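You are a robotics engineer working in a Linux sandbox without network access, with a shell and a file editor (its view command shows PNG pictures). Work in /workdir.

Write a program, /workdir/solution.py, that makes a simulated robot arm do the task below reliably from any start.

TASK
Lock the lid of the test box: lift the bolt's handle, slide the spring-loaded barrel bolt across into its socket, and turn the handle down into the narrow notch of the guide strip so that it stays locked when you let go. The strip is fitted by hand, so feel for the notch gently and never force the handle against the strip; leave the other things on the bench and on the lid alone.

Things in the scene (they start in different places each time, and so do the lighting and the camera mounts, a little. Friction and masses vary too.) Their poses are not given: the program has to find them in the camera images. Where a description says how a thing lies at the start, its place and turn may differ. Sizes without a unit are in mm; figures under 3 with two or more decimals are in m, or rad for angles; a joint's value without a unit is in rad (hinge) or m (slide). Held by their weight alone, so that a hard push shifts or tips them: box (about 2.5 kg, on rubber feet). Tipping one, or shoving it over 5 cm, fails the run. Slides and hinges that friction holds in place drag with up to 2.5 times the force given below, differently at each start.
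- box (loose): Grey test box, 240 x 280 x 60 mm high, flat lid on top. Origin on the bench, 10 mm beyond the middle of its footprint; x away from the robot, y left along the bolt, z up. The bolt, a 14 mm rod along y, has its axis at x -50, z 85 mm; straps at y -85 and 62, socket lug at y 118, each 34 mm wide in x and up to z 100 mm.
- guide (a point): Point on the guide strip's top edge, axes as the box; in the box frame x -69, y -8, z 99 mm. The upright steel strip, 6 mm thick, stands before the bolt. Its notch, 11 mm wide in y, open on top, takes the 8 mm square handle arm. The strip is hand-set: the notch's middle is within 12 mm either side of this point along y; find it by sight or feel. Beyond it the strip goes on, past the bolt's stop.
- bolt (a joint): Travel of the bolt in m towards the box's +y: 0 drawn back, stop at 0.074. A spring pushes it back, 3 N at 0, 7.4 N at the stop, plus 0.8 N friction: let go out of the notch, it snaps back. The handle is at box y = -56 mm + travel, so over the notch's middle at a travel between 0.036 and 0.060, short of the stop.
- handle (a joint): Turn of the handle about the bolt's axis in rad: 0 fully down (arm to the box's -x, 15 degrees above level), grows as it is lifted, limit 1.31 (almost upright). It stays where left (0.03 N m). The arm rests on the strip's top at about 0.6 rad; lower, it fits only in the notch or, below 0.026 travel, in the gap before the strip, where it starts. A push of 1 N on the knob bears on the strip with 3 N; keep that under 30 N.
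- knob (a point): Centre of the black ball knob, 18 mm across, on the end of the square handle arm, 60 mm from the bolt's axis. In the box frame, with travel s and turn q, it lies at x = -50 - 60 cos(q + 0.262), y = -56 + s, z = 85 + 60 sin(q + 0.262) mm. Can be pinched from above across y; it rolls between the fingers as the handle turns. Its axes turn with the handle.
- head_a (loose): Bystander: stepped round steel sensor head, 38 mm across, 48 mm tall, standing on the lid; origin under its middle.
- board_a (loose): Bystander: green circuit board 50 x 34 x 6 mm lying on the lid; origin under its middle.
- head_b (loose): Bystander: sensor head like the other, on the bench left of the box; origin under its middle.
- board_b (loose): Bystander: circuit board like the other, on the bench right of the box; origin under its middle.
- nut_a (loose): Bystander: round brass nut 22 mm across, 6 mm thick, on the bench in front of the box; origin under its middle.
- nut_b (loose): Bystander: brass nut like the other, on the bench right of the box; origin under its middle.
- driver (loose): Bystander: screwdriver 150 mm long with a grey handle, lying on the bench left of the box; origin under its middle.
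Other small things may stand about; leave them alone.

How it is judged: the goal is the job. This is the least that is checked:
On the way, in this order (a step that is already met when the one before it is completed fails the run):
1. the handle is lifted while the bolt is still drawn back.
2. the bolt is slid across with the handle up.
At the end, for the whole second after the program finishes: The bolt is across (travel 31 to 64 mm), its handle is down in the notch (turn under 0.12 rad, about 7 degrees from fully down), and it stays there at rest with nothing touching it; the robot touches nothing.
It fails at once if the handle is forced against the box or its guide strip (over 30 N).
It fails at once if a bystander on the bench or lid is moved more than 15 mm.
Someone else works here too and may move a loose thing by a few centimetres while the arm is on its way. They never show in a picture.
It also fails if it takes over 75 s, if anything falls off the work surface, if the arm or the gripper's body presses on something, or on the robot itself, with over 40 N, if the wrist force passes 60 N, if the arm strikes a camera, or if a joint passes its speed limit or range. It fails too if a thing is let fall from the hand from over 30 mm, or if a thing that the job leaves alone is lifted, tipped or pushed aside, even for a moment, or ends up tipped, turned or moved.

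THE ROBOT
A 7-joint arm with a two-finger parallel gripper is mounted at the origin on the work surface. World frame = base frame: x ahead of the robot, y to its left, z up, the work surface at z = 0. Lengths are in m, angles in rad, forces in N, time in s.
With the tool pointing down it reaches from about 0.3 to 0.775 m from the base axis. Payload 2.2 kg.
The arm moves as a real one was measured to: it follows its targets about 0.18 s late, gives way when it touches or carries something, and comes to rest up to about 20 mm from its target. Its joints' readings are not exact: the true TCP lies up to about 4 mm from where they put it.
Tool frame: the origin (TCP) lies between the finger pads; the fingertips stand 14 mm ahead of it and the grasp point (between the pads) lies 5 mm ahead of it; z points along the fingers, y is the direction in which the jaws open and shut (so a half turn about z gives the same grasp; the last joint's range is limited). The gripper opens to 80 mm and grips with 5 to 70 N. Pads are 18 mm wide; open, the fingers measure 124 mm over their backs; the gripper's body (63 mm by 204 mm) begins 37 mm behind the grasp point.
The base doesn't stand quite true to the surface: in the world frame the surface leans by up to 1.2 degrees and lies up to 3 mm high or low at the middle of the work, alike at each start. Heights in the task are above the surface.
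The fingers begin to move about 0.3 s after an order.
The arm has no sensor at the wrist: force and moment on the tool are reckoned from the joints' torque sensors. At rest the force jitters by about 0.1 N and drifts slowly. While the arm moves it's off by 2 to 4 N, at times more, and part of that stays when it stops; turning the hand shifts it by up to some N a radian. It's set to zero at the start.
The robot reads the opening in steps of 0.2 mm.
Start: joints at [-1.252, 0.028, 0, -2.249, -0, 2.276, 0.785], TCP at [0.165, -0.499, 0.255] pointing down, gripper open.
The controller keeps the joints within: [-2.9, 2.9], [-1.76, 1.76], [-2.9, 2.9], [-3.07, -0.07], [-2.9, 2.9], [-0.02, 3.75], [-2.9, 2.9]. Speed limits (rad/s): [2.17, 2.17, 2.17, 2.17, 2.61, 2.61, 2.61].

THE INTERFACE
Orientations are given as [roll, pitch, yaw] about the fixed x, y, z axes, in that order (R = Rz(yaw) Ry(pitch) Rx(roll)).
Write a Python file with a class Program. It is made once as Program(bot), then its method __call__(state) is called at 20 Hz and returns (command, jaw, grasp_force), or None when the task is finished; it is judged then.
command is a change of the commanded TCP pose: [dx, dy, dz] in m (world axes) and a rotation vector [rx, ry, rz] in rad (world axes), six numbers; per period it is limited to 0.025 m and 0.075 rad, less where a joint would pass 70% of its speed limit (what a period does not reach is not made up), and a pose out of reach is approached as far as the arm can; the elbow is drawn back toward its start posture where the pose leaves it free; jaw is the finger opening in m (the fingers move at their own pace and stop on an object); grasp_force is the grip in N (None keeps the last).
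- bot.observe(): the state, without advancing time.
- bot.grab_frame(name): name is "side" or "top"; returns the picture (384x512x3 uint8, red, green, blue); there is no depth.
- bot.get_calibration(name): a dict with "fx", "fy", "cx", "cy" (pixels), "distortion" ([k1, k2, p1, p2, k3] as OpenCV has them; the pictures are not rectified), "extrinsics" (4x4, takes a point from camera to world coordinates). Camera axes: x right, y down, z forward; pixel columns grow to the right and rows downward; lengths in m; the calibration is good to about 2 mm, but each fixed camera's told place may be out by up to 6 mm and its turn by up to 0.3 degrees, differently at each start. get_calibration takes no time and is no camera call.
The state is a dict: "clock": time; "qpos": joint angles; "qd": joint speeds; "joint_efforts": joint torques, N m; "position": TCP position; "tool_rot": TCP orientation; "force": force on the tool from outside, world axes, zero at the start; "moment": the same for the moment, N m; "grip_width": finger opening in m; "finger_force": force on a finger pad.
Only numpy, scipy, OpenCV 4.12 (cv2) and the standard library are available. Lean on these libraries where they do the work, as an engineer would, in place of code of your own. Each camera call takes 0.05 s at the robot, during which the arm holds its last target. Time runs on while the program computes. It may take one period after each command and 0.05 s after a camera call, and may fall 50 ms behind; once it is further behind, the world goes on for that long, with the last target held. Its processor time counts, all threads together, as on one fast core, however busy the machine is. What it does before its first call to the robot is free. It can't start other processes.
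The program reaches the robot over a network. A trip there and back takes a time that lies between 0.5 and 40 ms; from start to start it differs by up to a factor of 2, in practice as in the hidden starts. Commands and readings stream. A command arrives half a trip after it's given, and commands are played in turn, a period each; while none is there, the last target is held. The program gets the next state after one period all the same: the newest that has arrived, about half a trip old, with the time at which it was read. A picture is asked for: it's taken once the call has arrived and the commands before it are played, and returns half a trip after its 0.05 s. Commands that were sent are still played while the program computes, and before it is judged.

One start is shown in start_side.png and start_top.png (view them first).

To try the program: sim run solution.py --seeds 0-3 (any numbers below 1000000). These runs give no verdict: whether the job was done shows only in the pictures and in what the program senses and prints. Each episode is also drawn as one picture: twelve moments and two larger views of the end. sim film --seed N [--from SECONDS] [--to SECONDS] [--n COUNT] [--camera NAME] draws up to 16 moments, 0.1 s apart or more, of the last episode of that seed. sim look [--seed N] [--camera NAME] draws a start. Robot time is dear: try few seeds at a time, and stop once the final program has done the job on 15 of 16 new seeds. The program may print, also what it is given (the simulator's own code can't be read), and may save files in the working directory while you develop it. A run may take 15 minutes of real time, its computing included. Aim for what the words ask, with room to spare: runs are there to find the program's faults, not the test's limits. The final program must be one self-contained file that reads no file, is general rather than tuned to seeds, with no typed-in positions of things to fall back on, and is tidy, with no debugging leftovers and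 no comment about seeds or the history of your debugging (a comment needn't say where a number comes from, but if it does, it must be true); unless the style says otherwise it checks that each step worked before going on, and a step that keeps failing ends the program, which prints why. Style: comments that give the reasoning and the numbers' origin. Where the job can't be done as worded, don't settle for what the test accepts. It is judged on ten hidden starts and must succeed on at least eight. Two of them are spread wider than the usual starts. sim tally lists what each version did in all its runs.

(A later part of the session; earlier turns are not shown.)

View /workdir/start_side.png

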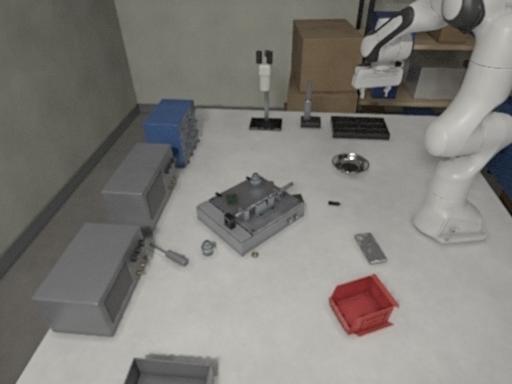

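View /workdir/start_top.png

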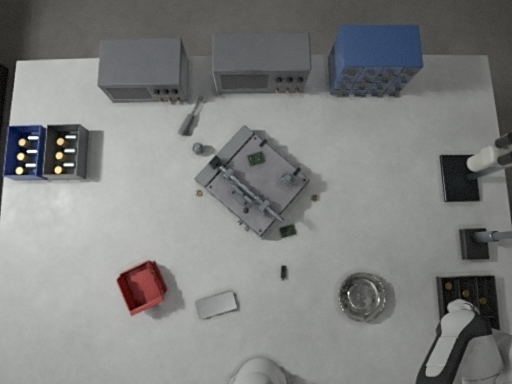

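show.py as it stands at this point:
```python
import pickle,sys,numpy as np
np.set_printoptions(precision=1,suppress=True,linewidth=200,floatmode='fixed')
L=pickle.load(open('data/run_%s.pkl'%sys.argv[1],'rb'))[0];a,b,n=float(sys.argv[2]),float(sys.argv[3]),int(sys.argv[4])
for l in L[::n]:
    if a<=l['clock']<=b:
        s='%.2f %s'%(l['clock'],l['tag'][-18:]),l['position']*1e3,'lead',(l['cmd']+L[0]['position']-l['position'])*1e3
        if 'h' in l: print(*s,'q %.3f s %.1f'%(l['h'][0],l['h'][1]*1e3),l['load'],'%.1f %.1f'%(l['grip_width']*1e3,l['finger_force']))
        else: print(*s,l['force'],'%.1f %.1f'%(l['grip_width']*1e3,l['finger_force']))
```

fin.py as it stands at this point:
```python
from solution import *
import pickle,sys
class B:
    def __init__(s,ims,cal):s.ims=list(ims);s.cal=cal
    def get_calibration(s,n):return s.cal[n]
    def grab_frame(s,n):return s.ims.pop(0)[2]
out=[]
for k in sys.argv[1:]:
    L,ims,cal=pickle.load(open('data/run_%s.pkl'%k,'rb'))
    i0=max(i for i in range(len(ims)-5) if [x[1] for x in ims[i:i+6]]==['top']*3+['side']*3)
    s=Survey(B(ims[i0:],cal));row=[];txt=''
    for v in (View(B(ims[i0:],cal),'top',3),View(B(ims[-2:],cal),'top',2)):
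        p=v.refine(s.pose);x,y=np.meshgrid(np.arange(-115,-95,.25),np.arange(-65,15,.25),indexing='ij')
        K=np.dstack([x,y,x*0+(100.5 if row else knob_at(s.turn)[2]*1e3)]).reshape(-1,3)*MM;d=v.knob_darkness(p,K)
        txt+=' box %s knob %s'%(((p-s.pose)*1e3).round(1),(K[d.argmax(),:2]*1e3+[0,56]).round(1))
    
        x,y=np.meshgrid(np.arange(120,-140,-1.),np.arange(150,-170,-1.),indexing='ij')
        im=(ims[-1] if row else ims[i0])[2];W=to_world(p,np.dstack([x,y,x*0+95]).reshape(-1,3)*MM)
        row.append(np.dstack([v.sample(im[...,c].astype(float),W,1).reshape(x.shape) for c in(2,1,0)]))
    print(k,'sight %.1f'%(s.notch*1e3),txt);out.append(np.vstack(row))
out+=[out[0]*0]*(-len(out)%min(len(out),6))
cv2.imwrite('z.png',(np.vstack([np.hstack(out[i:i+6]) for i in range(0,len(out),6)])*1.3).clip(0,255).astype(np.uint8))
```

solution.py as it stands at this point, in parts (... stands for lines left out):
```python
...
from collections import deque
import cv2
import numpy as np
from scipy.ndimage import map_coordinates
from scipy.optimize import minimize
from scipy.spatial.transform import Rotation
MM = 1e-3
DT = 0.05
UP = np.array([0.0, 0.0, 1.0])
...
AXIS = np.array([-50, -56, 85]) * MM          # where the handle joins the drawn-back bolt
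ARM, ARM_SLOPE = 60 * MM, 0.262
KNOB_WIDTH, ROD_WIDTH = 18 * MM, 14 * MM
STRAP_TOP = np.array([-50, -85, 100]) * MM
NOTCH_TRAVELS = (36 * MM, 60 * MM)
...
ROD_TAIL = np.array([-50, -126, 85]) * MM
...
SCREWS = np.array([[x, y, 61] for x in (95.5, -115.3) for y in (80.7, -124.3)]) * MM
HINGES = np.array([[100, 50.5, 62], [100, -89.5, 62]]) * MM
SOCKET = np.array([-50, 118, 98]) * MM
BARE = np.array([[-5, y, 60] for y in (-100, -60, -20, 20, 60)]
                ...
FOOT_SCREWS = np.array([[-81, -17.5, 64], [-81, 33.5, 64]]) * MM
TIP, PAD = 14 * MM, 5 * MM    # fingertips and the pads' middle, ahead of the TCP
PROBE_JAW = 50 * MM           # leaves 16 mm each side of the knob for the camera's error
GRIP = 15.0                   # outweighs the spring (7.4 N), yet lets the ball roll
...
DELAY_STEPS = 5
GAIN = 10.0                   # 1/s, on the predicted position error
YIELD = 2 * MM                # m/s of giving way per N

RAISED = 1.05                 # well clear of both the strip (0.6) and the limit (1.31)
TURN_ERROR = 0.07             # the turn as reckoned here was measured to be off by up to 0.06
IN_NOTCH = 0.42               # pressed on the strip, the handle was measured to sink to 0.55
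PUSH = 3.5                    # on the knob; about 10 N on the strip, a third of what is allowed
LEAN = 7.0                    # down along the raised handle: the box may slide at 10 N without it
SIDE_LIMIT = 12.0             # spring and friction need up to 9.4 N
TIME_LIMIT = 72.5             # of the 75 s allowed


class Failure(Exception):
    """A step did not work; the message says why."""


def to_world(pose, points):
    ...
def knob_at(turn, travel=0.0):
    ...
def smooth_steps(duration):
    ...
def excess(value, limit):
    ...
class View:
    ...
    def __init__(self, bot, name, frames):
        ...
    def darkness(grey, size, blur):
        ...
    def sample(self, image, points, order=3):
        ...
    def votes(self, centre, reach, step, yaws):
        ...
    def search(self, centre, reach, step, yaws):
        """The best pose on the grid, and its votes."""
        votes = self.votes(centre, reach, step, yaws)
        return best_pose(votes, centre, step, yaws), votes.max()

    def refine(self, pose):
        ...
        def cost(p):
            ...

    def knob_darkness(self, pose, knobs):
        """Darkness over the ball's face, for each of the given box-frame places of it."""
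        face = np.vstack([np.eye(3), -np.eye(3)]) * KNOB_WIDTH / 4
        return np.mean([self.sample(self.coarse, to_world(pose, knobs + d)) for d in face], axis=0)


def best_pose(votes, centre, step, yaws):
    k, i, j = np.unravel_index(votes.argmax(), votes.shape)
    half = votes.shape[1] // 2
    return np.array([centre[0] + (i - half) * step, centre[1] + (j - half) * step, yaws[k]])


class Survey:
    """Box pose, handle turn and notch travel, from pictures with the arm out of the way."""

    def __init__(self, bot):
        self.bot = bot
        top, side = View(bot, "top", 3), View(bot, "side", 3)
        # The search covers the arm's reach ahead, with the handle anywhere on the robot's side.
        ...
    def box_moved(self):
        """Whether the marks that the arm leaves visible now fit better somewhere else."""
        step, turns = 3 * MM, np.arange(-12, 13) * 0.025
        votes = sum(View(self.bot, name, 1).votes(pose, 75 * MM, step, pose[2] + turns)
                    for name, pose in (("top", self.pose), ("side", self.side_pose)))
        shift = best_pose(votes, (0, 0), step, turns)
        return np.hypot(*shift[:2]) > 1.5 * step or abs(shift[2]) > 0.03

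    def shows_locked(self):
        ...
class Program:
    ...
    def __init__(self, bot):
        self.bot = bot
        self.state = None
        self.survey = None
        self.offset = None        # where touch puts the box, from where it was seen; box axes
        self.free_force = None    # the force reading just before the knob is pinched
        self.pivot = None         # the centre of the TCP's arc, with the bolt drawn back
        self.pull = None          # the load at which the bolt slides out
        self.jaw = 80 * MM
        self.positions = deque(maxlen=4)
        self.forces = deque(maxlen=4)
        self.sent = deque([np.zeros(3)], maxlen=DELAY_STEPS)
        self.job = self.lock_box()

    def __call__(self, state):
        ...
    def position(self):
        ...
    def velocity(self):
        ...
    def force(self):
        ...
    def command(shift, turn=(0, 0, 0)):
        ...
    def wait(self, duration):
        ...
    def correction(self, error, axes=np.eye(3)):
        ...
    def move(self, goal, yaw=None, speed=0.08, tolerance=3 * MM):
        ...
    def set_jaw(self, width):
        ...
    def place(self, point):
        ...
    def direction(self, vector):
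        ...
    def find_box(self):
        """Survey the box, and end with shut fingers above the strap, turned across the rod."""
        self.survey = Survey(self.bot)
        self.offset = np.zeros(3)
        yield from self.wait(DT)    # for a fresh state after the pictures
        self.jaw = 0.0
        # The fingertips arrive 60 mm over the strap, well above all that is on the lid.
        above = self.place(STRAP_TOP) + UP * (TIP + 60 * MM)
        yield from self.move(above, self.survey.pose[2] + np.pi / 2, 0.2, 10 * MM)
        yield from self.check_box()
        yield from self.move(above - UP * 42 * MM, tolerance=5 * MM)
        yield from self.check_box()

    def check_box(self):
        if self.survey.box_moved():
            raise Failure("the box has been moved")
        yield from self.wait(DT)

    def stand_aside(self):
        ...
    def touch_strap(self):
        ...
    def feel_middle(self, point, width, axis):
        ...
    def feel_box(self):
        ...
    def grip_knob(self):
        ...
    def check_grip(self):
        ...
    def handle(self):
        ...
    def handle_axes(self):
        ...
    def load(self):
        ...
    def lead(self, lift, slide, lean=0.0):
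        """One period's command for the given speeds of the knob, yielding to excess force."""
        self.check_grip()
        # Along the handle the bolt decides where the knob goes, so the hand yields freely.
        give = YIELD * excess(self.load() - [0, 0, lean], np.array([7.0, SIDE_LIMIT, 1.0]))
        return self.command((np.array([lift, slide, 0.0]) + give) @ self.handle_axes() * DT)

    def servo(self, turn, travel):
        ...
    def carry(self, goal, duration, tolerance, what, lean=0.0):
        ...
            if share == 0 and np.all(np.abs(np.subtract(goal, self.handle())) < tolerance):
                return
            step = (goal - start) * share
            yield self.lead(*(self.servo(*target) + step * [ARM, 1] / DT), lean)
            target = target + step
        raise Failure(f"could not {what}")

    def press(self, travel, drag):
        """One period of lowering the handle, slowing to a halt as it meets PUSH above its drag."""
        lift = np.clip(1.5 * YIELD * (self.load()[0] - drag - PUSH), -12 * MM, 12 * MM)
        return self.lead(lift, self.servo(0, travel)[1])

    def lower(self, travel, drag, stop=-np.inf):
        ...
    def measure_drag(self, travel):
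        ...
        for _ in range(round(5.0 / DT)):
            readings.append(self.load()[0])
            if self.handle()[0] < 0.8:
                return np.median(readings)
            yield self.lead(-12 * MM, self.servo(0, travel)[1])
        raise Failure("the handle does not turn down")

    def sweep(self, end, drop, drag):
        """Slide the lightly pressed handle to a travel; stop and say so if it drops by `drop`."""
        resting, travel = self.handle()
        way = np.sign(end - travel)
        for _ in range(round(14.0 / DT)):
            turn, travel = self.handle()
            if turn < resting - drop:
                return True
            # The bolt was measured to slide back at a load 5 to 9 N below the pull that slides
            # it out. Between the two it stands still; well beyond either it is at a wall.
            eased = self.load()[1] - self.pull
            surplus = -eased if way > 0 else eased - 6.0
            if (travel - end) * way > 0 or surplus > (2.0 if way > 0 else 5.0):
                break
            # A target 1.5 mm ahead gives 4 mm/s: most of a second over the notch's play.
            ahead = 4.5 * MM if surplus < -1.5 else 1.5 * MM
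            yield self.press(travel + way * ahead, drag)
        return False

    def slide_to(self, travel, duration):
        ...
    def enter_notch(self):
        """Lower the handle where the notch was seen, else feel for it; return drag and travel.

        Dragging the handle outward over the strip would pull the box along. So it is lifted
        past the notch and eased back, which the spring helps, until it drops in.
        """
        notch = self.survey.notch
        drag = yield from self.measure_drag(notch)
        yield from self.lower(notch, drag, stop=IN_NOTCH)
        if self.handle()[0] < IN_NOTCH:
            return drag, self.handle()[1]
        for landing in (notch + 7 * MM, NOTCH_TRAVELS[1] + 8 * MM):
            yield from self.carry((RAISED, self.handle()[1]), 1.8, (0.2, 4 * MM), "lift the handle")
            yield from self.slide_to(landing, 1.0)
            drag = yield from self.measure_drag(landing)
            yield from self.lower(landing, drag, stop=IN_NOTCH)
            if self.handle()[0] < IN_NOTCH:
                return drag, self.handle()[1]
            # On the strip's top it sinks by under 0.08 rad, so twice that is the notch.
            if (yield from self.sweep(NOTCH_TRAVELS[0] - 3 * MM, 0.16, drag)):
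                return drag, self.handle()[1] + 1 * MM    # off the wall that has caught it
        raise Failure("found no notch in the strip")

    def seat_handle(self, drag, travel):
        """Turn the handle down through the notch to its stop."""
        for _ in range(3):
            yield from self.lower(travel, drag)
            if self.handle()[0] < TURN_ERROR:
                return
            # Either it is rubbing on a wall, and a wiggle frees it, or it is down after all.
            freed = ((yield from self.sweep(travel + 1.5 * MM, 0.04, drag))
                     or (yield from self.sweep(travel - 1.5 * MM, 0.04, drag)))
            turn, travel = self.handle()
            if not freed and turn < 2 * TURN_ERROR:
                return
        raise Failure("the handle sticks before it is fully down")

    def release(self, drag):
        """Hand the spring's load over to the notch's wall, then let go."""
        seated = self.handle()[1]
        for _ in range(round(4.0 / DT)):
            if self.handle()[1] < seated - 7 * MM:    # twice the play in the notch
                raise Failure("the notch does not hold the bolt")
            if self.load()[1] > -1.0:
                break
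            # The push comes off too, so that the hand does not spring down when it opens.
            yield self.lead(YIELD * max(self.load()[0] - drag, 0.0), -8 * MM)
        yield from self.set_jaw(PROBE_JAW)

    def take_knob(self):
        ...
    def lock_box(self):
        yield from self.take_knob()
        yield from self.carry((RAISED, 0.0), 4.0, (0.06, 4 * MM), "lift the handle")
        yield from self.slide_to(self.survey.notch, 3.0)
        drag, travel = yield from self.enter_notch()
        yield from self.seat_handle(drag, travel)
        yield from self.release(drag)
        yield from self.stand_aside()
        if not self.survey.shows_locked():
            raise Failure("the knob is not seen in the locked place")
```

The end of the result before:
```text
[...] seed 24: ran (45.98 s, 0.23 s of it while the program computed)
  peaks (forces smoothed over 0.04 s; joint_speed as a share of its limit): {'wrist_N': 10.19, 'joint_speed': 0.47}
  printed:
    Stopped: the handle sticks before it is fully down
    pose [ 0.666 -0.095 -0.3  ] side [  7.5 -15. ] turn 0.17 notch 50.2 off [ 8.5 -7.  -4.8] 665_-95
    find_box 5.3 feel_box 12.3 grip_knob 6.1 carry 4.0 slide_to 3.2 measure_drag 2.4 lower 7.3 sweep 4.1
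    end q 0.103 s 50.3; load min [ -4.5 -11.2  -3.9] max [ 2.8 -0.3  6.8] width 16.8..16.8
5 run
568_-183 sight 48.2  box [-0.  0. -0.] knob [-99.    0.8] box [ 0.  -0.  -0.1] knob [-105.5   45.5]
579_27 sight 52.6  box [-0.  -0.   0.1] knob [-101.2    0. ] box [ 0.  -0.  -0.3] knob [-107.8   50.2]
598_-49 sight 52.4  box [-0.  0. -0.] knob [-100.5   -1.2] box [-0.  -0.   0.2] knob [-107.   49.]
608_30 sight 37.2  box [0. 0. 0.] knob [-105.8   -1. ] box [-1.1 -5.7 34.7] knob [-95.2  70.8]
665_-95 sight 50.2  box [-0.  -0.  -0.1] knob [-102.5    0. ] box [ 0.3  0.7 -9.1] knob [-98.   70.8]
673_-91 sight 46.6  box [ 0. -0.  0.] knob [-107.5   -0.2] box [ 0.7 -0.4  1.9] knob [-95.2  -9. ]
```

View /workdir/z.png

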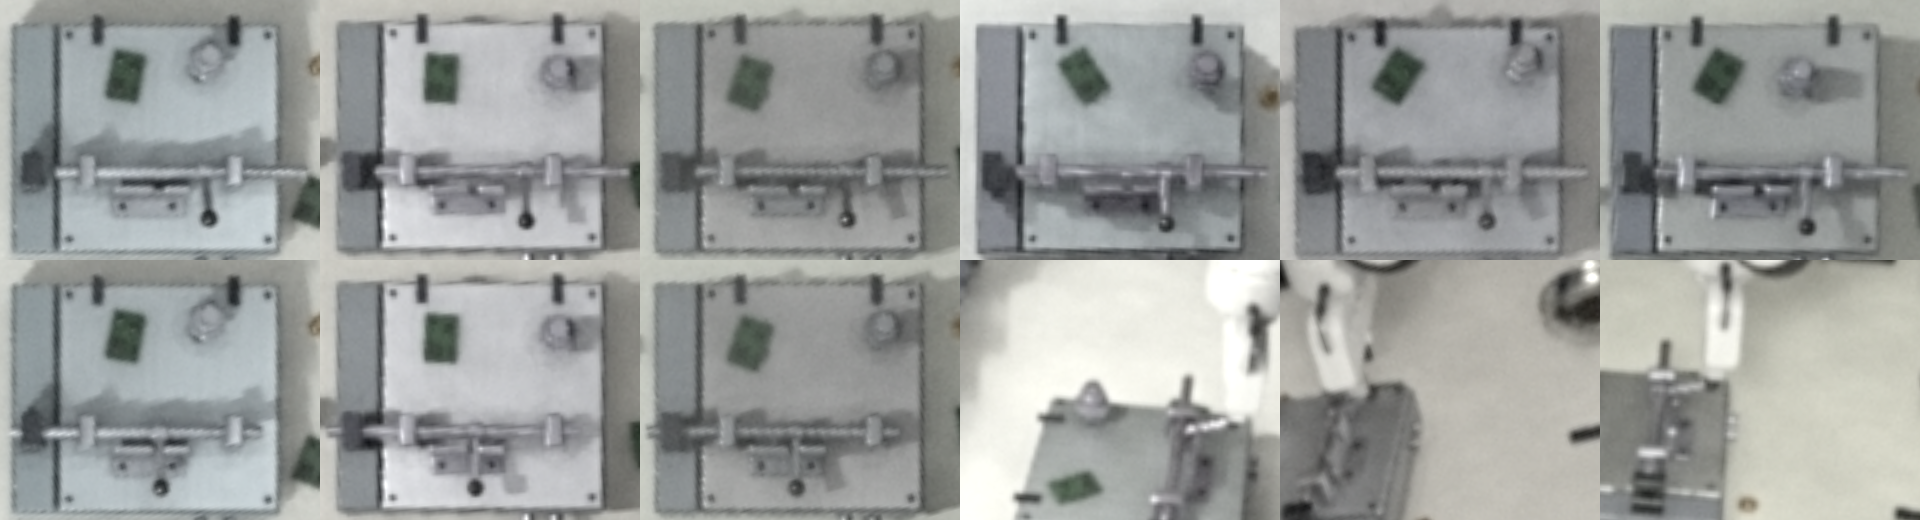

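```bash
cd /workdir; python3 show.py 665_-95 30 46 4; cat > mv.py <<'E'
from solution import *
import pickle,sys,glob
class B:
    def __init__(s,ims,cal):s.ims=list(ims);s.cal=cal
    def get_calibration(s,n):return s.cal[n]
    def grab_frame(s,n):return s.ims.pop(0)[2]
for f in sorted(glob.glob('data/run_*')):
    L,ims,cal=pickle.load(open(f,'rb'));b=B(ims,cal);s=Survey(b);print(f)
    for k in range(3):
        step, turns = 3 * MM, np.arange(-12, 13) * 0.025
        vs=[View(b, name, 1).votes(pose, 75 * MM, step, pose[2] + turns) for name, pose in (("top", s.pose), ("side", s.side_pose))]
        o=''
        for v in vs+[sum(vs)]:
            near=v[11:14,24:27,24:27].max();w=v.copy();w[10:15,22:29,22:29]=0
            o+=' %s best %.1f near %.1f far %.1f |'%((best_pose(v,(0,0),step,turns)*1e3).round(),v.max(),near,w.max())
        print(o)
E
python3 mv.py
```

```text
30.12 slide_to/carry [ 605.2 -100.7  143.5] lead [13.7 18.4 -8.1] q 1.055 s 40.0 [-4.1 -8.8  5.0] 16.8 15.0
30.32 slide_to/carry [606.4 -97.3 143.5] lead [13.2 18.0 -8.4] q 1.057 s 43.6 [-3.9 -9.3  5.5] 16.8 15.0
30.52 slide_to/carry [607.2 -94.5 143.5] lead [12.7 17.1 -8.5] q 1.057 s 46.5 [-4.4 -9.8  6.5] 16.8 15.0
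30.73 slide_to/carry [607.8 -92.6 143.5] lead [12.1 16.0 -8.5] q 1.057 s 48.5 [-4.4 -9.9  6.8] 16.8 15.0
30.93 notch/measure_drag [608.1 -91.8 143.5] lead [10.5 16.1 -7.8] q 1.057 s 49.4 [ -4.1 -10.4   6.7] 16.8 15.0
31.12 notch/measure_drag [608.1 -91.4 143.5] lead [ 7.8 16.7 -6.3] q 1.056 s 49.8 [ -3.4 -10.4   6.1] 16.8 15.0
31.32 notch/measure_drag [608.2 -91.0 143.5] lead [ 5.1 17.1 -5.1] q 1.055 s 50.2 [ -2.8 -10.3   5.3] 16.8 15.0
31.52 notch/measure_drag [608.3 -90.5 143.5] lead [ 2.3 17.2 -4.2] q 1.054 s 50.6 [ -2.8 -10.4   4.7] 16.8 15.0
31.73 notch/measure_drag [608.3 -90.3 143.5] lead [-0.4 17.4 -3.5] q 1.053 s 50.9 [ -2.7 -10.4   4.4] 16.8 15.0
31.93 notch/measure_drag [608.2 -90.2 143.4] lead [-3.0 17.7 -2.6] q 1.052 s 50.9 [ -2.7 -10.4   5.0] 16.8 15.0
32.12 notch/measure_drag [607.5 -89.9 143.2] lead [-5.1 17.8 -1.2] q 1.039 s 51.0 [ -2.4 -10.2   5.9] 16.8 15.0
32.33 notch/measure_drag [605.1 -89.2 142.4] lead [-5.4 17.4  0.5] q 0.994 s 51.0 [-1.6 -8.8  4.6] 16.8 15.0
32.52 notch/measure_drag [602.3 -88.4 141.3] lead [-5.3 17.0  1.8] q 0.943 s 50.9 [-1.1 -9.0  3.3] 16.8 15.0
32.73 notch/measure_drag [599.8 -87.6 140.2] lead [-5.3 16.5  2.6] q 0.896 s 50.9 [-0.5 -9.1  2.3] 16.8 15.0
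32.92 notch/measure_drag [597.7 -87.0 139.1] lead [-5.5 16.2  3.1] q 0.855 s 50.9 [-0.6 -9.3  2.0] 16.8 15.0
33.12 notch/measure_drag [596.0 -86.4 138.1] lead [-6.1 15.9  3.2] q 0.822 s 50.9 [-0.7 -9.2  1.5] 16.8 15.0
33.33 enter_notch/lower [594.1 -85.8 137.0] lead [-6.3 15.5  3.3] q 0.784 s 50.9 [-0.8 -8.8  1.2] 16.8 15.0
33.52 enter_notch/lower [592.1 -85.4 135.7] lead [-6.2 15.3  3.7] q 0.744 s 50.8 [-0.4 -8.2  1.8] 16.8 15.0
33.73 enter_notch/lower [590.2 -85.1 134.4] lead [-6.0 15.4  4.3] q 0.707 s 50.5 [-0.1 -8.2  1.6] 16.8 15.0
33.92 enter_notch/lower [588.7 -84.9 133.3] lead [-5.7 15.5  4.6] q 0.674 s 50.3 [ 0.1 -7.7  1.0] 16.8 15.0
34.12 enter_notch/lower [587.4 -84.5 132.2] lead [-5.6 15.5  4.7] q 0.646 s 50.2 [ 0.2 -7.7  1.0] 16.8 15.0
34.33 enter_notch/lower [586.2 -84.1 131.2] lead [-5.8 15.5  4.7] q 0.620 s 50.2 [ 0.0 -7.9  1.1] 16.8 15.0
34.52 enter_notch/lower [585.1 -83.8 130.2] lead [-5.7 15.5  4.8] q 0.594 s 50.2 [ 0.5 -8.0  0.5] 16.8 15.0
34.73 enter_notch/lower [584.0 -83.5 129.2] lead [-5.4 15.4  5.0] q 0.568 s 50.2 [ 1.0 -8.1  0.4] 16.8 15.0
34.92 enter_notch/lower [583.2 -83.2 128.3] lead [-5.4 15.4  5.1] q 0.548 s 50.2 [ 0.7 -8.1  0.7] 16.8 15.0
35.12 enter_notch/lower [582.4 -83.0 127.6] lead [-5.6 15.4  4.9] q 0.529 s 50.2 [ 0.6 -7.9  0.7] 16.8 15.0
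35.33 enter_notch/lower [581.6 -82.7 126.6] lead [-5.6 15.4  4.9] q 0.508 s 50.2 [ 0.6 -7.7  0.9] 16.8 15.0
35.52 enter_notch/lower [580.7 -82.5 125.7] lead [-5.7 15.4  4.8] q 0.487 s 50.2 [ 0.4 -7.8  0.6] 16.8 15.0
35.73 enter_notch/lower [579.9 -82.2 124.7] lead [-5.6 15.4  4.9] q 0.465 s 50.2 [ 0.8 -7.9  0.3] 16.8 15.0
35.92 enter_notch/lower [579.1 -82.0 123.8] lead [-5.5 15.4  5.0] q 0.444 s 50.2 [ 1.2 -8.1  0.0] 16.8 15.0
36.12 enter_notch/lower [578.5 -81.8 123.0] lead [-5.5 15.4  5.0] q 0.427 s 50.2 [ 1.1 -7.8 -0.4] 16.8 15.0
36.33 seat_handle/lower [578.0 -81.6 122.4] lead [-5.5 15.4  5.0] q 0.414 s 50.2 [ 1.4 -7.8 -0.4] 16.8 15.0
36.52 seat_handle/lower [577.5 -81.5 121.8] lead [-5.6 15.4  4.9] q 0.401 s 50.2 [ 1.2 -7.7 -0.8] 16.8 15.0
36.73 seat_handle/lower [577.1 -81.4 121.2] lead [-5.8 15.5  4.6] q 0.389 s 50.2 [ 0.9 -7.6 -1.1] 16.8 15.0
36.92 seat_handle/lower [576.6 -81.2 120.6] lead [-5.8 15.6  4.1] q 0.375 s 50.2 [ 0.5 -7.7 -1.7] 16.8 15.0
37.12 seat_handle/lower [576.1 -81.1 119.9] lead [-5.7 15.6  3.5] q 0.361 s 50.1 [ 0.7 -7.8 -2.2] 16.8 15.0
37.33 seat_handle/lower [575.6 -81.0 119.2] lead [-5.4 15.6  2.8] q 0.347 s 50.1 [ 0.8 -7.6 -2.8] 16.8 15.0
37.52 seat_handle/lower [575.1 -80.9 118.6] lead [-5.0 15.6  2.1] q 0.334 s 50.1 [ 0.9 -7.6 -3.0] 16.8 15.0
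37.73 seat_handle/lower [574.8 -80.8 118.1] lead [-4.6 15.5  1.2] q 0.325 s 50.1 [ 0.9 -7.5 -2.9] 16.8 15.0
37.92 seat_handle/lower [574.5 -80.7 117.7] lead [-4.2 15.5  0.3] q 0.315 s 50.0 [ 1.1 -7.5 -3.0] 16.8 15.0
38.12 seat_handle/lower [574.2 -80.7 117.3] lead [-3.7 15.5 -0.5] q 0.308 s 50.0 [ 1.4 -7.7 -3.1] 16.8 15.0
38.33 seat_handle/lower [574.1 -80.6 117.0] lead [-3.2 15.4 -1.3] q 0.302 s 50.0 [ 1.5 -7.8 -3.0] 16.8 15.0
38.52 seat_handle/lower [573.9 -80.5 116.7] lead [-2.7 15.4 -2.0] q 0.296 s 50.0 [ 1.7 -7.8 -3.0] 16.8 15.0
38.73 seat_handle/lower [573.5 -80.4 116.0] lead [-2.0 15.3 -2.2] q 0.282 s 50.0 [ 1.9 -8.0 -2.3] 16.8 15.0
38.92 seat_handle/lower [573.1 -80.3 115.3] lead [-1.6 15.2 -2.0] q 0.269 s 50.0 [ 2.2 -7.8 -1.6] 16.8 15.0
39.12 seat_handle/lower [572.9 -80.2 114.9] lead [-1.4 15.2 -1.9] q 0.261 s 50.0 [ 2.4 -7.7 -0.9] 16.8 15.0
39.33 seat_handle/lower [572.7 -80.2 114.6] lead [-1.3 15.3 -1.8] q 0.255 s 50.0 [ 2.4 -7.7 -1.0] 16.8 15.0
39.52 seat_handle/lower [572.6 -80.1 114.4] lead [-1.2 15.3 -1.6] q 0.251 s 50.1 [ 2.7 -7.8 -0.9] 16.8 15.0
39.73 seat_handle/sweep [572.6 -80.1 114.3] lead [-0.6 17.3 -1.6] q 0.250 s 50.1 [ 2.7 -7.9 -0.8] 16.8 15.0
39.92 seat_handle/sweep [572.6 -79.9 114.2] lead [ 0.0 19.3 -1.6] q 0.248 s 50.3 [ 2.8 -8.7 -1.0] 16.8 15.0
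40.12 seat_handle/sweep [572.7 -79.0 114.0] lead [-0.0 18.7 -1.5] q 0.244 s 51.2 [ 2.6 -9.7 -1.2] 16.8 15.0
40.33 seat_handle/sweep [572.8 -78.6 113.9] lead [-0.1 18.5 -1.6] q 0.242 s 51.6 [  2.4 -10.0  -1.0] 16.8 15.0
40.52 seat_handle/sweep [572.8 -78.6 113.8] lead [-1.3 14.9 -1.8] q 0.241 s 51.6 [  2.3 -10.7  -0.7] 16.8 15.0
40.73 seat_handle/sweep [572.7 -78.6 113.8] lead [-2.2 12.3 -2.0] q 0.240 s 51.5 [ 2.1 -9.4 -0.7] 16.8 15.0
40.92 seat_handle/sweep [572.4 -78.8 113.4] lead [-2.7 10.7 -2.0] q 0.233 s 51.3 [ 2.0 -8.7 -0.8] 16.8 15.0
41.12 seat_handle/sweep [571.9 -79.8 112.9] lead [-3.3  8.7 -2.0] q 0.224 s 50.2 [ 1.8 -7.9 -1.3] 16.8 15.0
41.33 seat_handle/lower [571.0 -81.4 112.3] lead [-2.5 10.4 -2.1] q 0.212 s 48.3 [ 1.7 -7.1 -1.6] 16.8 15.0
41.52 seat_handle/lower [570.9 -81.5 112.1] lead [-2.6 10.0 -2.5] q 0.209 s 48.3 [ 2.0 -5.9 -1.5] 16.8 15.0
41.73 seat_handle/lower [570.8 -81.5 112.0] lead [-2.3 10.6 -2.8] q 0.207 s 48.3 [ 2.1 -5.7 -1.6] 16.8 15.0
41.92 seat_handle/sweep [570.7 -81.3 111.8] lead [-1.2 13.9 -3.0] q 0.202 s 48.3 [ 2.1 -5.7 -1.4] 16.8 15.0
42.12 seat_handle/sweep [570.5 -81.2 111.2] lead [-0.2 16.5 -2.8] q 0.191 s 48.4 [ 2.3 -7.1 -1.1] 16.8 15.0
42.33 seat_handle/sweep [570.3 -81.0 110.6] lead [ 0.5 18.1 -2.5] q 0.181 s 48.6 [ 2.4 -8.4 -0.6] 16.8 15.0
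42.52 seat_handle/sweep [570.1 -80.8 110.1] lead [ 0.7 18.2 -2.2] q 0.172 s 48.6 [ 2.4 -9.4 -0.7] 16.8 15.0
42.73 seat_handle/sweep [570.0 -80.6 109.9] lead [ 0.9 18.7 -2.1] q 0.167 s 48.8 [ 2.5 -9.7 -1.0] 16.8 15.0
42.92 seat_handle/lower [570.1 -80.0 109.7] lead [ 0.8 17.9 -2.1] q 0.164 s 49.5 [  2.5 -10.2  -1.5] 16.8 15.0
43.12 seat_handle/lower [570.1 -79.9 109.6] lead [ 0.9 17.6 -2.3] q 0.162 s 49.5 [  2.4 -10.1  -1.7] 16.8 15.0
43.33 seat_handle/sweep [570.0 -79.9 109.4] lead [ 1.4 18.7 -2.4] q 0.159 s 49.5 [  2.3 -10.1  -1.6] 16.8 15.0
43.52 seat_handle/sweep [570.0 -79.6 109.1] lead [ 1.6 18.6 -2.5] q 0.153 s 49.8 [  2.1 -10.5  -1.4] 16.8 15.0
43.73 seat_handle/sweep [569.9 -79.0 108.6] lead [ 2.0 19.3 -2.6] q 0.145 s 50.3 [  1.8 -10.8  -1.5] 16.8 15.0
43.92 seat_handle/sweep [570.0 -78.2 108.2] lead [ 0.6 14.3 -2.7] q 0.137 s 51.1 [  1.9 -11.2  -1.5] 16.8 15.0
44.12 seat_handle/sweep [569.8 -78.1 107.7] lead [ 0.3 13.3 -2.8] q 0.128 s 51.1 [  1.6 -10.5  -1.0] 16.8 15.0
44.33 seat_handle/sweep [569.6 -78.1 107.2] lead [-0.7 10.2 -3.0] q 0.119 s 51.1 [ 1.7 -9.8 -0.9] 16.8 15.0
44.52 seat_handle/sweep [569.3 -78.4 106.6] lead [-1.4  8.0 -3.0] q 0.108 s 50.7 [ 1.6 -8.8 -0.9] 16.8 15.0
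data/run_568_-183.pkl
 [0. 0. 0.] best 4.4 near 4.4 far 4.0 | [ 0.  0. 25.] best 5.0 near 5.0 far 3.4 | [0. 0. 0.] best 9.1 near 9.1 far 6.9 |
 [0. 0. 0.] best 5.2 near 5.2 far 4.4 | [ 0.  0. 25.] best 5.0 near 5.0 far 3.5 | [0. 0. 0.] best 10.0 near 10.0 far 7.1 |
 [0. 0. 0.] best 5.1 near 5.1 far 4.5 | [ 0.  0. 25.] best 5.1 near 5.1 far 3.2 | [0. 0. 0.] best 9.8 near 9.8 far 7.5 |
data/run_579_27.pkl
 [0. 0. 0.] best 4.7 near 4.7 far 4.2 | [ 0.  0. 25.] best 5.8 near 5.8 far 4.5 | [0. 0. 0.] best 10.4 near 10.4 far 7.6 |
 [  3.   6. -50.] best 3.9 near 3.9 far 3.8 | [0. 0. 0.] best 5.9 near 5.9 far 4.6 | [0. 0. 0.] best 9.8 near 9.8 far 7.7 |
 [ 0. -3. 25.] best 5.5 near 5.5 far 4.6 | [ 0.  0. 25.] best 6.0 near 6.0 far 4.0 | [ 0. -3. 25.] best 11.2 near 11.2 far 8.1 |
data/run_598_-49.pkl
 [ 6.  3. 25.] best 4.7 near 4.3 far 3.9 | [ 0. -3.  0.] best 5.3 near 5.3 far 3.9 | [0. 0. 0.] best 8.9 near 8.9 far 7.0 |
 [  3.   6. -25.] best 4.8 near 4.6 far 4.5 | [0. 0. 0.] best 5.6 near 5.6 far 4.0 | [0. 0. 0.] best 9.9 near 9.9 far 7.8 |
 [  3.   6. -50.] best 3.9 near 3.8 far 3.9 | [0. 0. 0.] best 5.5 near 5.5 far 3.8 | [0. 0. 0.] best 9.3 near 9.3 far 6.8 |
data/run_608_30.pkl
 [ 3.  0. 50.] best 4.5 near 4.5 far 3.6 | [0. 0. 0.] best 6.2 near 6.2 far 5.2 | [ 3.  0. 25.] best 10.3 near 10.3 far 7.2 |
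 [0. 0. 0.] best 4.9 near 4.9 far 3.5 | [0. 0. 0.] best 6.2 near 6.2 far 5.0 | [0. 0. 0.] best 11.0 near 11.0 far 7.1 |
 [ 0. -3. 50.] best 4.6 near 4.4 far 4.1 | [ -3.   6. -25.] best 4.9 near 4.7 far 4.4 | [  3.   6. -50.] best 9.1 near 8.8 far 7.9 |
data/run_665_-95.pkl
 [ 6. -3. 50.] best 4.5 near 4.1 far 4.3 | [0. 0. 0.] best 5.9 near 5.9 far 4.6 | [0. 0. 0.] best 10.1 near 10.1 far 8.3 |
 [  0.   3. -25.] best 5.0 near 5.0 far 4.3 | [0. 0. 0.] best 6.1 near 6.1 far 4.6 | [0. 3. 0.] best 10.8 near 10.8 far 8.1 |
 [3. 0. 0.] best 4.9 near 4.9 far 4.1 | [0. 0. 0.] best 5.7 near 5.7 far 4.4 | [0. 0. 0.] best 10.6 near 10.6 far 8.1 |
data/run_673_-91.pkl
 [-3. -3.  0.] best 4.0 near 4.0 far 3.4 | [ 0.  0. 25.] best 5.0 near 5.0 far 4.5 | [ 0.  0. 25.] best 8.4 near 8.4 far 6.7 |
 [ 3.  0. 25.] best 4.2 near 4.2 far 3.6 | [ 0.  0. 25.] best 5.1 near 5.1 far 4.3 | [ 3.  0. 25.] best 8.9 near 8.9 far 7.2 |
 [  3.   6. -50.] best 4.2 near 4.1 far 3.6 | [  3.   9. -25.] best 4.3 near 4.2 far 4.2 | [  3.   6. -50.] best 8.3 near 8.2 far 6.6 |
```

```bash
cd /workdir; python3 - <<'E'
s=open('solution.py').read()
def rep(a,b,n=1):
    global s
    assert s.count(a)==n,(a,s.count(a))
    s=s.replace(a,b)
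rep('''        shift = best_pose(votes, (0, 0), step, turns)
        return np.hypot(*shift[:2]) > 1.5 * step or abs(shift[2]) > 0.03
''','''        k, i, j = np.array(votes.shape) // 2
        # With the box in place, the best pose was measured to lead the unmoved ones by at most
        # 0.3 votes, while the true pose leads all wrong ones by 1.2 or more.
        return votes.max() - votes[k - 1:k + 2, i - 1:i + 2, j - 1:j + 2].max() > 0.75
''')
a=s.index('def best_pose(');b=s.index('class Survey')
s=s[:a]+s[b:]
rep('''        return best_pose(votes, centre, step, yaws), votes.max()
''','''        k, i, j = np.unravel_index(votes.argmax(), votes.shape)
        x, y = centre[:2] + (np.array([i, j]) - votes.shape[1] // 2) * step
        return np.array([x, y, yaws[k]]), votes.max()
''')
rep('''        self.survey = Survey(self.bot)
''','''        before, self.survey = self.survey, Survey(self.bot)
        # If a second look finds the box where it was, the half-hidden views are not to be trusted.
        self.watching = before is None or np.hypot(*(self.survey.pose - before.pose)[:2]) > 4 * MM
''')
rep("if self.survey.box_moved():","if self.watching and self.survey.box_moved():")
rep('''        self.offset = None ''','''        self.watching = True      # whether to check, on the way, that the box has not been moved
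        self.offset = None ''')
rep('''slides out
''','''slides out
        self.drag = None          # the load at which the handle turns down freely
''')
rep('''        # Along the handle the bolt decides where the knob goes, so the hand yields freely.
        give = YIELD * excess(self.load() - [0, 0, lean], np.array([7.0, SIDE_LIMIT, 1.0]))
''','''        give = YIELD * excess(self.load() - [0, 0, lean], LOAD_LIMITS)
''')
rep('''SIDE_LIMIT = 12.0             # spring and friction need up to 9.4 N
''','''# The hand gives way beyond these loads. Turning: 9 N would be 27 N on the strip. Sliding: spring
# and friction need up to 9.4 N. Along the handle: there the bolt decides where the knob goes.
LOAD_LIMITS = np.array([9.0, 12.0, 1.0])
''')
a=s.index('    def press(');b=s.index('    def sweep(')
s=s[:a]+'''    def press(self, travel):
        """One period of lowering the handle, slowing to a halt as it meets PUSH above its drag."""
        lift = np.clip(1.5 * YIELD * (self.load()[0] - self.drag - PUSH), -12 * MM, 12 * MM)
        return self.lead(lift, self.servo(0, travel)[1])

    def lower(self, travel, stop=-np.inf):
        """Lower the handle until it comes to rest against something or passes a turn."""
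        turns = deque(maxlen=round(0.5 / DT))
        for _ in range(round(9.0 / DT)):
            turn, load = self.handle()[0], self.load()[0]
            turns.append(turn)
            still = len(turns) == turns.maxlen and (turns[0] - turn) * ARM < 0.5 * MM
            if turn < stop or (still and load - self.drag > 0.7 * PUSH):
                return
            # The reading was measured to drift by 3 N along the arc, so the drag follows it while
            # the handle is free. The strip's top gives a little: only brisk motion counts there.
            speed = -self.handle_axes()[0] @ self.velocity
            if speed > (6 * MM if turn > IN_NOTCH else 1.5 * MM):
                self.drag = min(self.drag + 0.1 * (load - self.drag), LOAD_LIMITS[0] - PUSH)
            yield self.press(travel)
        raise Failure("the handle neither goes down nor comes to rest")

    def approach_strip(self, travel):
        """Lower the raised handle at this travel; return whether it went into the notch."""
        # Down to 0.8 rad it is in free air, which shows what reading the mere turning takes.
        readings = deque(maxlen=8)
        for _ in range(round(5.0 / DT)):
            readings.append(self.load()[0])
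            if self.handle()[0] < 0.8:
                self.drag = np.median(readings)
                yield from self.lower(travel, stop=IN_NOTCH)
                return self.handle()[0] < IN_NOTCH
            yield self.lead(-12 * MM, self.servo(0, travel)[1])
        raise Failure("the handle does not turn down")

'''+s[b:]
rep("def sweep(self, end, drop, drag)","def sweep(self, end, drop)")
rep("way * ahead, drag)","way * ahead)")
rep("else feel for it; return drag and travel.","else feel for it; return its travel.")
rep('''        drag = yield from self.measure_drag(notch)
        yield from self.lower(notch, drag, stop=IN_NOTCH)
        if self.handle()[0] < IN_NOTCH:
            return drag, self.handle()[1]
''','''        if (yield from self.approach_strip(notch)):
            return self.handle()[1]
''')
rep('''            drag = yield from self.measure_drag(landing)
            yield from self.lower(landing, drag, stop=IN_NOTCH)
            if self.handle()[0] < IN_NOTCH:
                return drag, self.handle()[1]
''','''            if (yield from self.approach_strip(landing)):
                return self.handle()[1]
''')
rep("0.16, drag)","0.16)");rep("return drag, self.handle()[1] + 1","return self.handle()[1] + 1")
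rep("seat_handle(self, drag, travel)","seat_handle(self, travel)");rep("self.lower(travel, drag)","self.lower(travel)")
rep("0.04, drag)","0.04)",2);rep("for _ in range(3):","for _ in range(4):")
rep("release(self, drag)","release(self)");rep("self.load()[0] - drag, 0.0","self.load()[0] - self.drag, 0.0")
rep("drag, travel = yield","travel = yield");rep("seat_handle(drag, travel)","seat_handle(travel)");rep("release(drag)","release()")
open('solution.py','w').write(s)
E
rm data/run_*; (cat solution.py tail.py inj.py; echo INJ=5) > dev.py; sim run dev.py --seeds 5 | grep -v drawn; cat solution.py tail.py > dev.py; sim run dev.py --seeds 20,24| grep -v drawn; python3 fin.py $(ls data | sed -n 's/run_\(.*\).pkl/\1/p'); python3 show.py 608_30 35 70 7
```

```text
seed 5: ran (58.93 s, 0.36 s of it while the program computed)
  peaks (forces smoothed over 0.04 s; joint_speed as a share of its limit): {'wrist_N': 11.37, 'joint_speed': 0.48}
  printed:
    true sight 37.2
    The bolt is locked.
    pose [0.609 0.031 0.031] side [1.5 4.5] turn 0.11 notch 42.2 off [ 2.7  0.  -4.4] 608_30
    find_box 5.8 feel_box 13.6 grip_knob 6.8 carry 5.8 slide_to 4.4 approach_strip 8.9 sweep 2.9 lower 3.6 release 2.8 stand_aside 3.0
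    end q -0.000 s 36.1; load min [-5.9 -7.5 -7.9] max [ 6.2  0.5 10. ] width 16.8..16.8
1 run
seed 20: ran (46.2 s, 0.38 s of it while the program computed)
  peaks (forces smoothed over 0.04 s; joint_speed as a share of its limit): {'wrist_N': 9.21, 'joint_speed': 0.45}
  printed:
    The bolt is locked.
    pose [ 0.673 -0.091  0.086] side [6. 3.] turn 0.03 notch 46.6 off [ 0.2  3.5 -5. ] 673_-91
    find_box 5.9 feel_box 13.7 grip_knob 6.9 carry 4.0 slide_to 3.2 approach_strip 3.7 lower 2.8 release 1.6 stand_aside 2.9
    end q 0.022 s 45.2; load min [-3.5 -8.1 -6. ] max [6.1 2.9 7.6] width 16.8..16.8
seed 24: ran (47.04 s, 0.23 s of it while the program computed)
  peaks (forces smoothed over 0.04 s; joint_speed as a share of its limit): {'wrist_N': 10.19, 'joint_speed': 0.47}
  printed:
    The bolt is locked.
    pose [ 0.666 -0.095 -0.3  ] side [  7.5 -15. ] turn 0.17 notch 50.2 off [ 8.5 -7.  -4.8] 665_-95
    find_box 5.3 feel_box 12.3 grip_knob 6.1 carry 4.0 slide_to 3.2 approach_strip 4.7 lower 3.4 release 3.6 stand_aside 3.0
    end q 0.014 s 47.9; load min [ -4.5 -10.4  -4.7] max [ 5.8 -0.3  6.8] width 16.8..16.8
2 run
608_30 sight 37.2  box [0. 0. 0.] knob [-105.8   -1.2] box [-0. -0.  0.] knob [-107.8   35. ]
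665_-95 sight 50.2  box [-0.  -0.  -0.1] knob [-102.5    0. ] box [-0.   0.  -1.1] knob [-106.5   47. ]
673_-91 sight 46.6  box [0. 0. 0.] knob [-107.5   -0.2] box [-0.1 -0.1 -0.3] knob [-107.8   43.8]
35.31 tch/approach_strip [533.8  15.0 138.6] lead [-11.4  14.5   1.9] q 0.816 s 42.6 [ 3.2 -4.7 -0.2] 16.8 15.0
35.66 proach_strip/lower [530.1  14.9 136.2] lead [-11.0  14.1   2.3] q 0.744 s 42.6 [ 3.2 -4.2 -0.2] 16.8 15.0
36.01 proach_strip/lower [527.0  14.9 134.0] lead [-11.0  13.7   2.4] q 0.680 s 42.6 [ 2.8 -3.7 -0.6] 16.8 15.0
36.36 proach_strip/lower [525.5  14.9 132.8] lead [-11.9  13.2   1.7] q 0.647 s 42.6 [ 4.3 -2.8 -1.2] 16.8 15.0
36.71 proach_strip/lower [524.9  14.9 132.4] lead [-12.7  12.7   0.8] q 0.635 s 42.7 [ 5.1 -2.9 -1.4] 16.8 15.0
37.06 proach_strip/lower [524.6  14.8 132.1] lead [-13.3  12.2   0.1] q 0.628 s 42.7 [ 5.3 -2.9 -1.2] 16.8 15.0
37.41 proach_strip/lower [524.2  14.8 131.7] lead [-13.8  11.7  -0.5] q 0.619 s 42.7 [ 5.4 -2.7 -1.0] 16.8 15.0
37.76 enter_notch/carry [523.9  14.8 131.5] lead [-13.2  11.7  -0.1] q 0.614 s 42.7 [ 5.9 -2.8 -1.1] 16.8 15.0
38.11 enter_notch/carry [523.9  14.8 131.6] lead [-9.2 11.8  2.8] q 0.615 s 42.7 [ 5.6 -2.8 -1.7] 16.8 15.0
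38.46 enter_notch/carry [524.0  14.8 131.7] lead [ 0.6 12.0  9.4] q 0.618 s 42.7 [ 4.1 -2.8 -3.4] 16.8 15.0
38.81 enter_notch/carry [527.5  14.9 134.7] lead [10.4 12.3 14.7] q 0.693 s 42.7 [-1.8 -3.4 -5.6] 16.8 15.0
39.16 enter_notch/carry [535.5  15.1 139.8] lead [14.7 12.7 11.9] q 0.850 s 42.5 [-3.4 -3.9 -6.1] 16.8 15.0
39.51 tch/slide_to/carry [543.3  15.2 143.4] lead [ 9.1 12.9  5.4] q 0.991 s 42.4 [-4.0 -3.9 -3.2] 16.8 15.0
39.86 tch/slide_to/carry [544.6  15.3 143.8] lead [ 9.2 15.8  0.2] q 1.013 s 42.5 [-4.1 -4.1  0.2] 16.8 15.0
40.21 tch/slide_to/carry [545.1  16.7 143.9] lead [10.9 19.6 -2.2] q 1.022 s 43.9 [-4.2 -5.6  2.9] 16.8 15.0
40.56 tch/slide_to/carry [546.9  20.8 144.4] lead [ 9.3 17.1 -3.9] q 1.055 s 47.9 [-3.8 -6.8  4.9] 16.8 15.0
40.91 tch/approach_strip [547.2  21.6 144.4] lead [ 5.0 16.8 -2.5] q 1.059 s 48.7 [-3.4 -6.8  5.5] 16.8 15.0
41.26 tch/approach_strip [547.1  22.1 144.4] lead [ 0.1 16.2 -0.3] q 1.059 s 49.2 [-3.0 -6.9  5.8] 16.8 15.0
41.61 tch/approach_strip [547.1  22.2 144.4] lead [-4.7 15.8  1.9] q 1.059 s 49.3 [-2.7 -6.8  5.8] 16.8 15.0
41.96 tch/approach_strip [546.9  22.3 144.4] lead [-9.4 15.4  3.7] q 1.056 s 49.4 [-0.6 -6.8  4.1] 16.8 15.0
42.31 tch/approach_strip [543.7  22.1 143.3] lead [-10.5  15.2   4.8] q 1.000 s 49.4 [ 0.9 -6.2  1.7] 16.8 15.0
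42.66 tch/approach_strip [539.8  22.0 141.8] lead [-10.6  15.1   5.0] q 0.932 s 49.3 [ 1.3 -6.2  0.4] 16.8 15.0
43.01 tch/approach_strip [536.9  21.9 140.4] lead [-11.5  14.9   4.7] q 0.877 s 49.4 [ 1.6 -5.9 -0.5] 16.8 15.0
43.36 tch/approach_strip [533.9  21.9 138.8] lead [-12.2  14.7   4.4] q 0.822 s 49.4 [ 1.7 -5.9 -1.3] 16.8 15.0
43.71 proach_strip/lower [530.5  21.8 136.7] lead [-12.0  14.4   4.2] q 0.756 s 49.4 [ 1.5 -5.2 -1.5] 16.8 15.0
44.06 proach_strip/lower [527.5  21.7 134.6] lead [-12.1  14.1   3.9] q 0.696 s 49.5 [ 1.2 -5.5 -1.3] 16.8 15.0
44.41 proach_strip/lower [525.9  21.7 133.4] lead [-12.8  13.8   2.8] q 0.662 s 49.5 [ 2.6 -6.2 -1.8] 16.8 15.0
44.76 proach_strip/lower [525.4  21.7 133.1] lead [-13.6  13.4   1.7] q 0.652 s 49.5 [ 3.5 -6.0 -1.5] 16.8 15.0
45.11 proach_strip/lower [525.1  21.7 132.8] lead [-14.1  13.0   0.8] q 0.645 s 49.5 [ 3.8 -5.9 -1.4] 16.8 15.0
45.46 enter_notch/sweep [524.8  21.6 132.6] lead [-14.4   8.8   0.3] q 0.638 s 49.4 [ 4.0 -4.5 -1.2] 16.8 15.0
45.81 enter_notch/sweep [524.6  20.5 132.4] lead [-14.7   4.9  -0.2] q 0.634 s 48.4 [ 4.1 -3.3 -1.3] 16.8 15.0
46.16 enter_notch/sweep [524.5  17.8 132.2] lead [-15.2   4.4  -0.8] q 0.630 s 45.7 [ 3.7 -2.2 -0.7] 16.8 15.0
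46.51 enter_notch/sweep [524.2  16.6 131.9] lead [-15.6   4.0  -1.1] q 0.621 s 44.4 [ 4.2 -2.2 -0.6] 16.8 15.0
46.86 enter_notch/sweep [523.8  15.8 131.6] lead [-15.8   3.2  -1.3] q 0.613 s 43.7 [ 4.2 -2.1 -0.7] 16.8 15.0
47.21 enter_notch/sweep [523.5  14.8 131.3] lead [-15.8   2.7  -1.3] q 0.606 s 42.6 [ 4.6 -1.9 -0.8] 16.8 15.0
47.56 enter_notch/sweep [522.8  13.5 130.7] lead [-15.5   2.4  -1.1] q 0.591 s 41.3 [ 4.4 -1.1 -1.3] 16.8 15.0
47.91 enter_notch/sweep [519.0   9.6 127.5] lead [-11.6   4.8   0.2] q 0.507 s 37.6 [ 1.9 -1.9 -6.0] 16.8 15.0
48.26 seat_handle/lower [517.4   8.2 125.9] lead [-9.7  7.0 -3.3] q 0.469 s 36.3 [ 1.7 -1.5 -5.7] 16.8 15.0
48.61 seat_handle/lower [515.1   8.1 123.2] lead [-8.1  8.3 -4.5] q 0.411 s 36.2 [ 2.0 -2.8 -2.5] 16.8 15.0
48.96 seat_handle/lower [513.1   8.0 120.7] lead [-7.9  9.5 -4.9] q 0.358 s 36.2 [ 2.1 -3.2 -1.3] 16.8 15.0
49.31 seat_handle/lower [511.2   8.0 118.0] lead [-8.1 10.7 -5.6] q 0.304 s 36.2 [ 1.3 -3.5 -1.3] 16.8 15.0
49.66 seat_handle/lower [509.2   7.9 114.8] lead [-8.2 11.9 -6.0] q 0.242 s 36.2 [ 0.8 -4.2 -0.7] 16.8 15.0
50.01 seat_handle/lower [507.4   8.0 111.5] lead [-8.1 13.0 -5.9] q 0.180 s 36.4 [ 1.9 -5.1  0.5] 16.8 15.0
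50.36 seat_handle/lower [506.1   8.0 108.8] lead [-8.0 14.0 -6.1] q 0.130 s 36.4 [ 2.3 -5.9  0.4] 16.8 15.0
50.71 seat_handle/lower [505.0   8.1 106.1] lead [-8.1 14.9 -6.4] q 0.083 s 36.5 [ 2.4 -5.6 -0.4] 16.8 15.0
51.06 seat_handle/lower [503.9   8.3 103.2] lead [-8.2 15.5 -7.2] q 0.032 s 36.8 [ 1.4 -5.6 -0.7] 16.8 15.0
51.41 seat_handle/lower [503.3   8.7 101.2] lead [-8.4 15.4 -8.2] q -0.001 s 37.2 [ 4.6 -5.9  1.1] 16.8 15.0
51.76 release [503.2   8.9 101.1] lead [-8.8 14.6 -7.5] q -0.003 s 37.4 [ 5.9 -5.8  2.0] 16.8 15.0
52.11 release [503.2   8.9 101.1] lead [-8.7 11.8 -4.6] q -0.003 s 37.4 [ 6.1 -5.7  2.2] 16.8 15.0
52.46 release [503.2   8.9 101.1] lead [-8.8  9.0 -1.9] q -0.003 s 37.4 [ 5.6 -5.7  2.1] 16.8 15.0
52.81 release [503.3   8.8 101.2] lead [-8.8  6.3 -0.0] q -0.002 s 37.3 [ 4.2 -5.0  1.7] 16.8 15.0
53.16 release [503.3   8.0 101.2] lead [-8.8  4.2  1.0] q -0.001 s 36.5 [ 3.2 -3.9  1.2] 16.8 15.0
53.51 release [503.3   7.7 101.3] lead [-8.5  1.8  1.6] q -0.000 s 36.2 [ 3.0 -2.1  0.7] 16.8 15.0
53.86 release/set_jaw [503.3   7.6 101.3] lead [-8.4 -0.1  1.9] q 0.000 s 36.0 [ 2.8 -0.6  0.7] 16.8 15.0
54.21 release/set_jaw [502.0   7.5 100.4] lead [-7.1 -0.1  2.8] q -0.018 s 36.0 [1.7 0.4 0.7] 22.2 0.0
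54.56 stand_aside/move [498.4   7.4  98.1] lead [-3.5  0.0  9.0] q -0.067 s 36.1 [2.2 1.6 1.5] 49.5 0.0
54.91 stand_aside/move [499.4   7.6 107.2] lead [-5.3 -0.2 50.6] q 0.071 s 36.2 [-0.7  1.9  1.2] 49.9 0.0
55.26 stand_aside/move [498.4   8.2 166.5] lead [-4.6 -1.5 33.3] q 0.639 s 36.9 [-1.2  0.5 -1.3] 49.9 0.0
55.61 stand_aside/move [496.2   8.5 196.7] lead [-1.9 -3.5  4.9] q 0.771 s 37.2 [-1.8  1.6 -0.4] 49.9 0.0
55.96 stand_aside/move [494.3  -2.1 195.7] lead [-31.6 -50.4  11.4] q 0.753 s 26.7 [-1.2  3.6  0.1] 49.9 0.0
56.31 stand_aside/move [458.0 -84.4 200.9] lead [-53.7 -65.5  17.3] q 0.560 s -54.5 [-0.9  2.1 -0.7] 49.9 0.0
56.66 stand_aside/move [ 395.5 -187.4  214.6] lead [-37.2 -52.0   8.1] q 0.379 s -155.4 [-0.3  1.3  0.2] 49.9 0.0
57.01 stand_aside/move [ 350.9 -258.6  216.7] lead [ -3.9 -17.4   9.4] q 0.276 s -225.2 [-0.2  1.8 -0.3] 49.9 0.0
57.36 stand_aside/move [ 344.7 -276.4  222.7] lead [  1.8 -13.2   1.4] q 0.283 s -242.8 [-1.5  3.9 -0.4] 49.9 0.0
```

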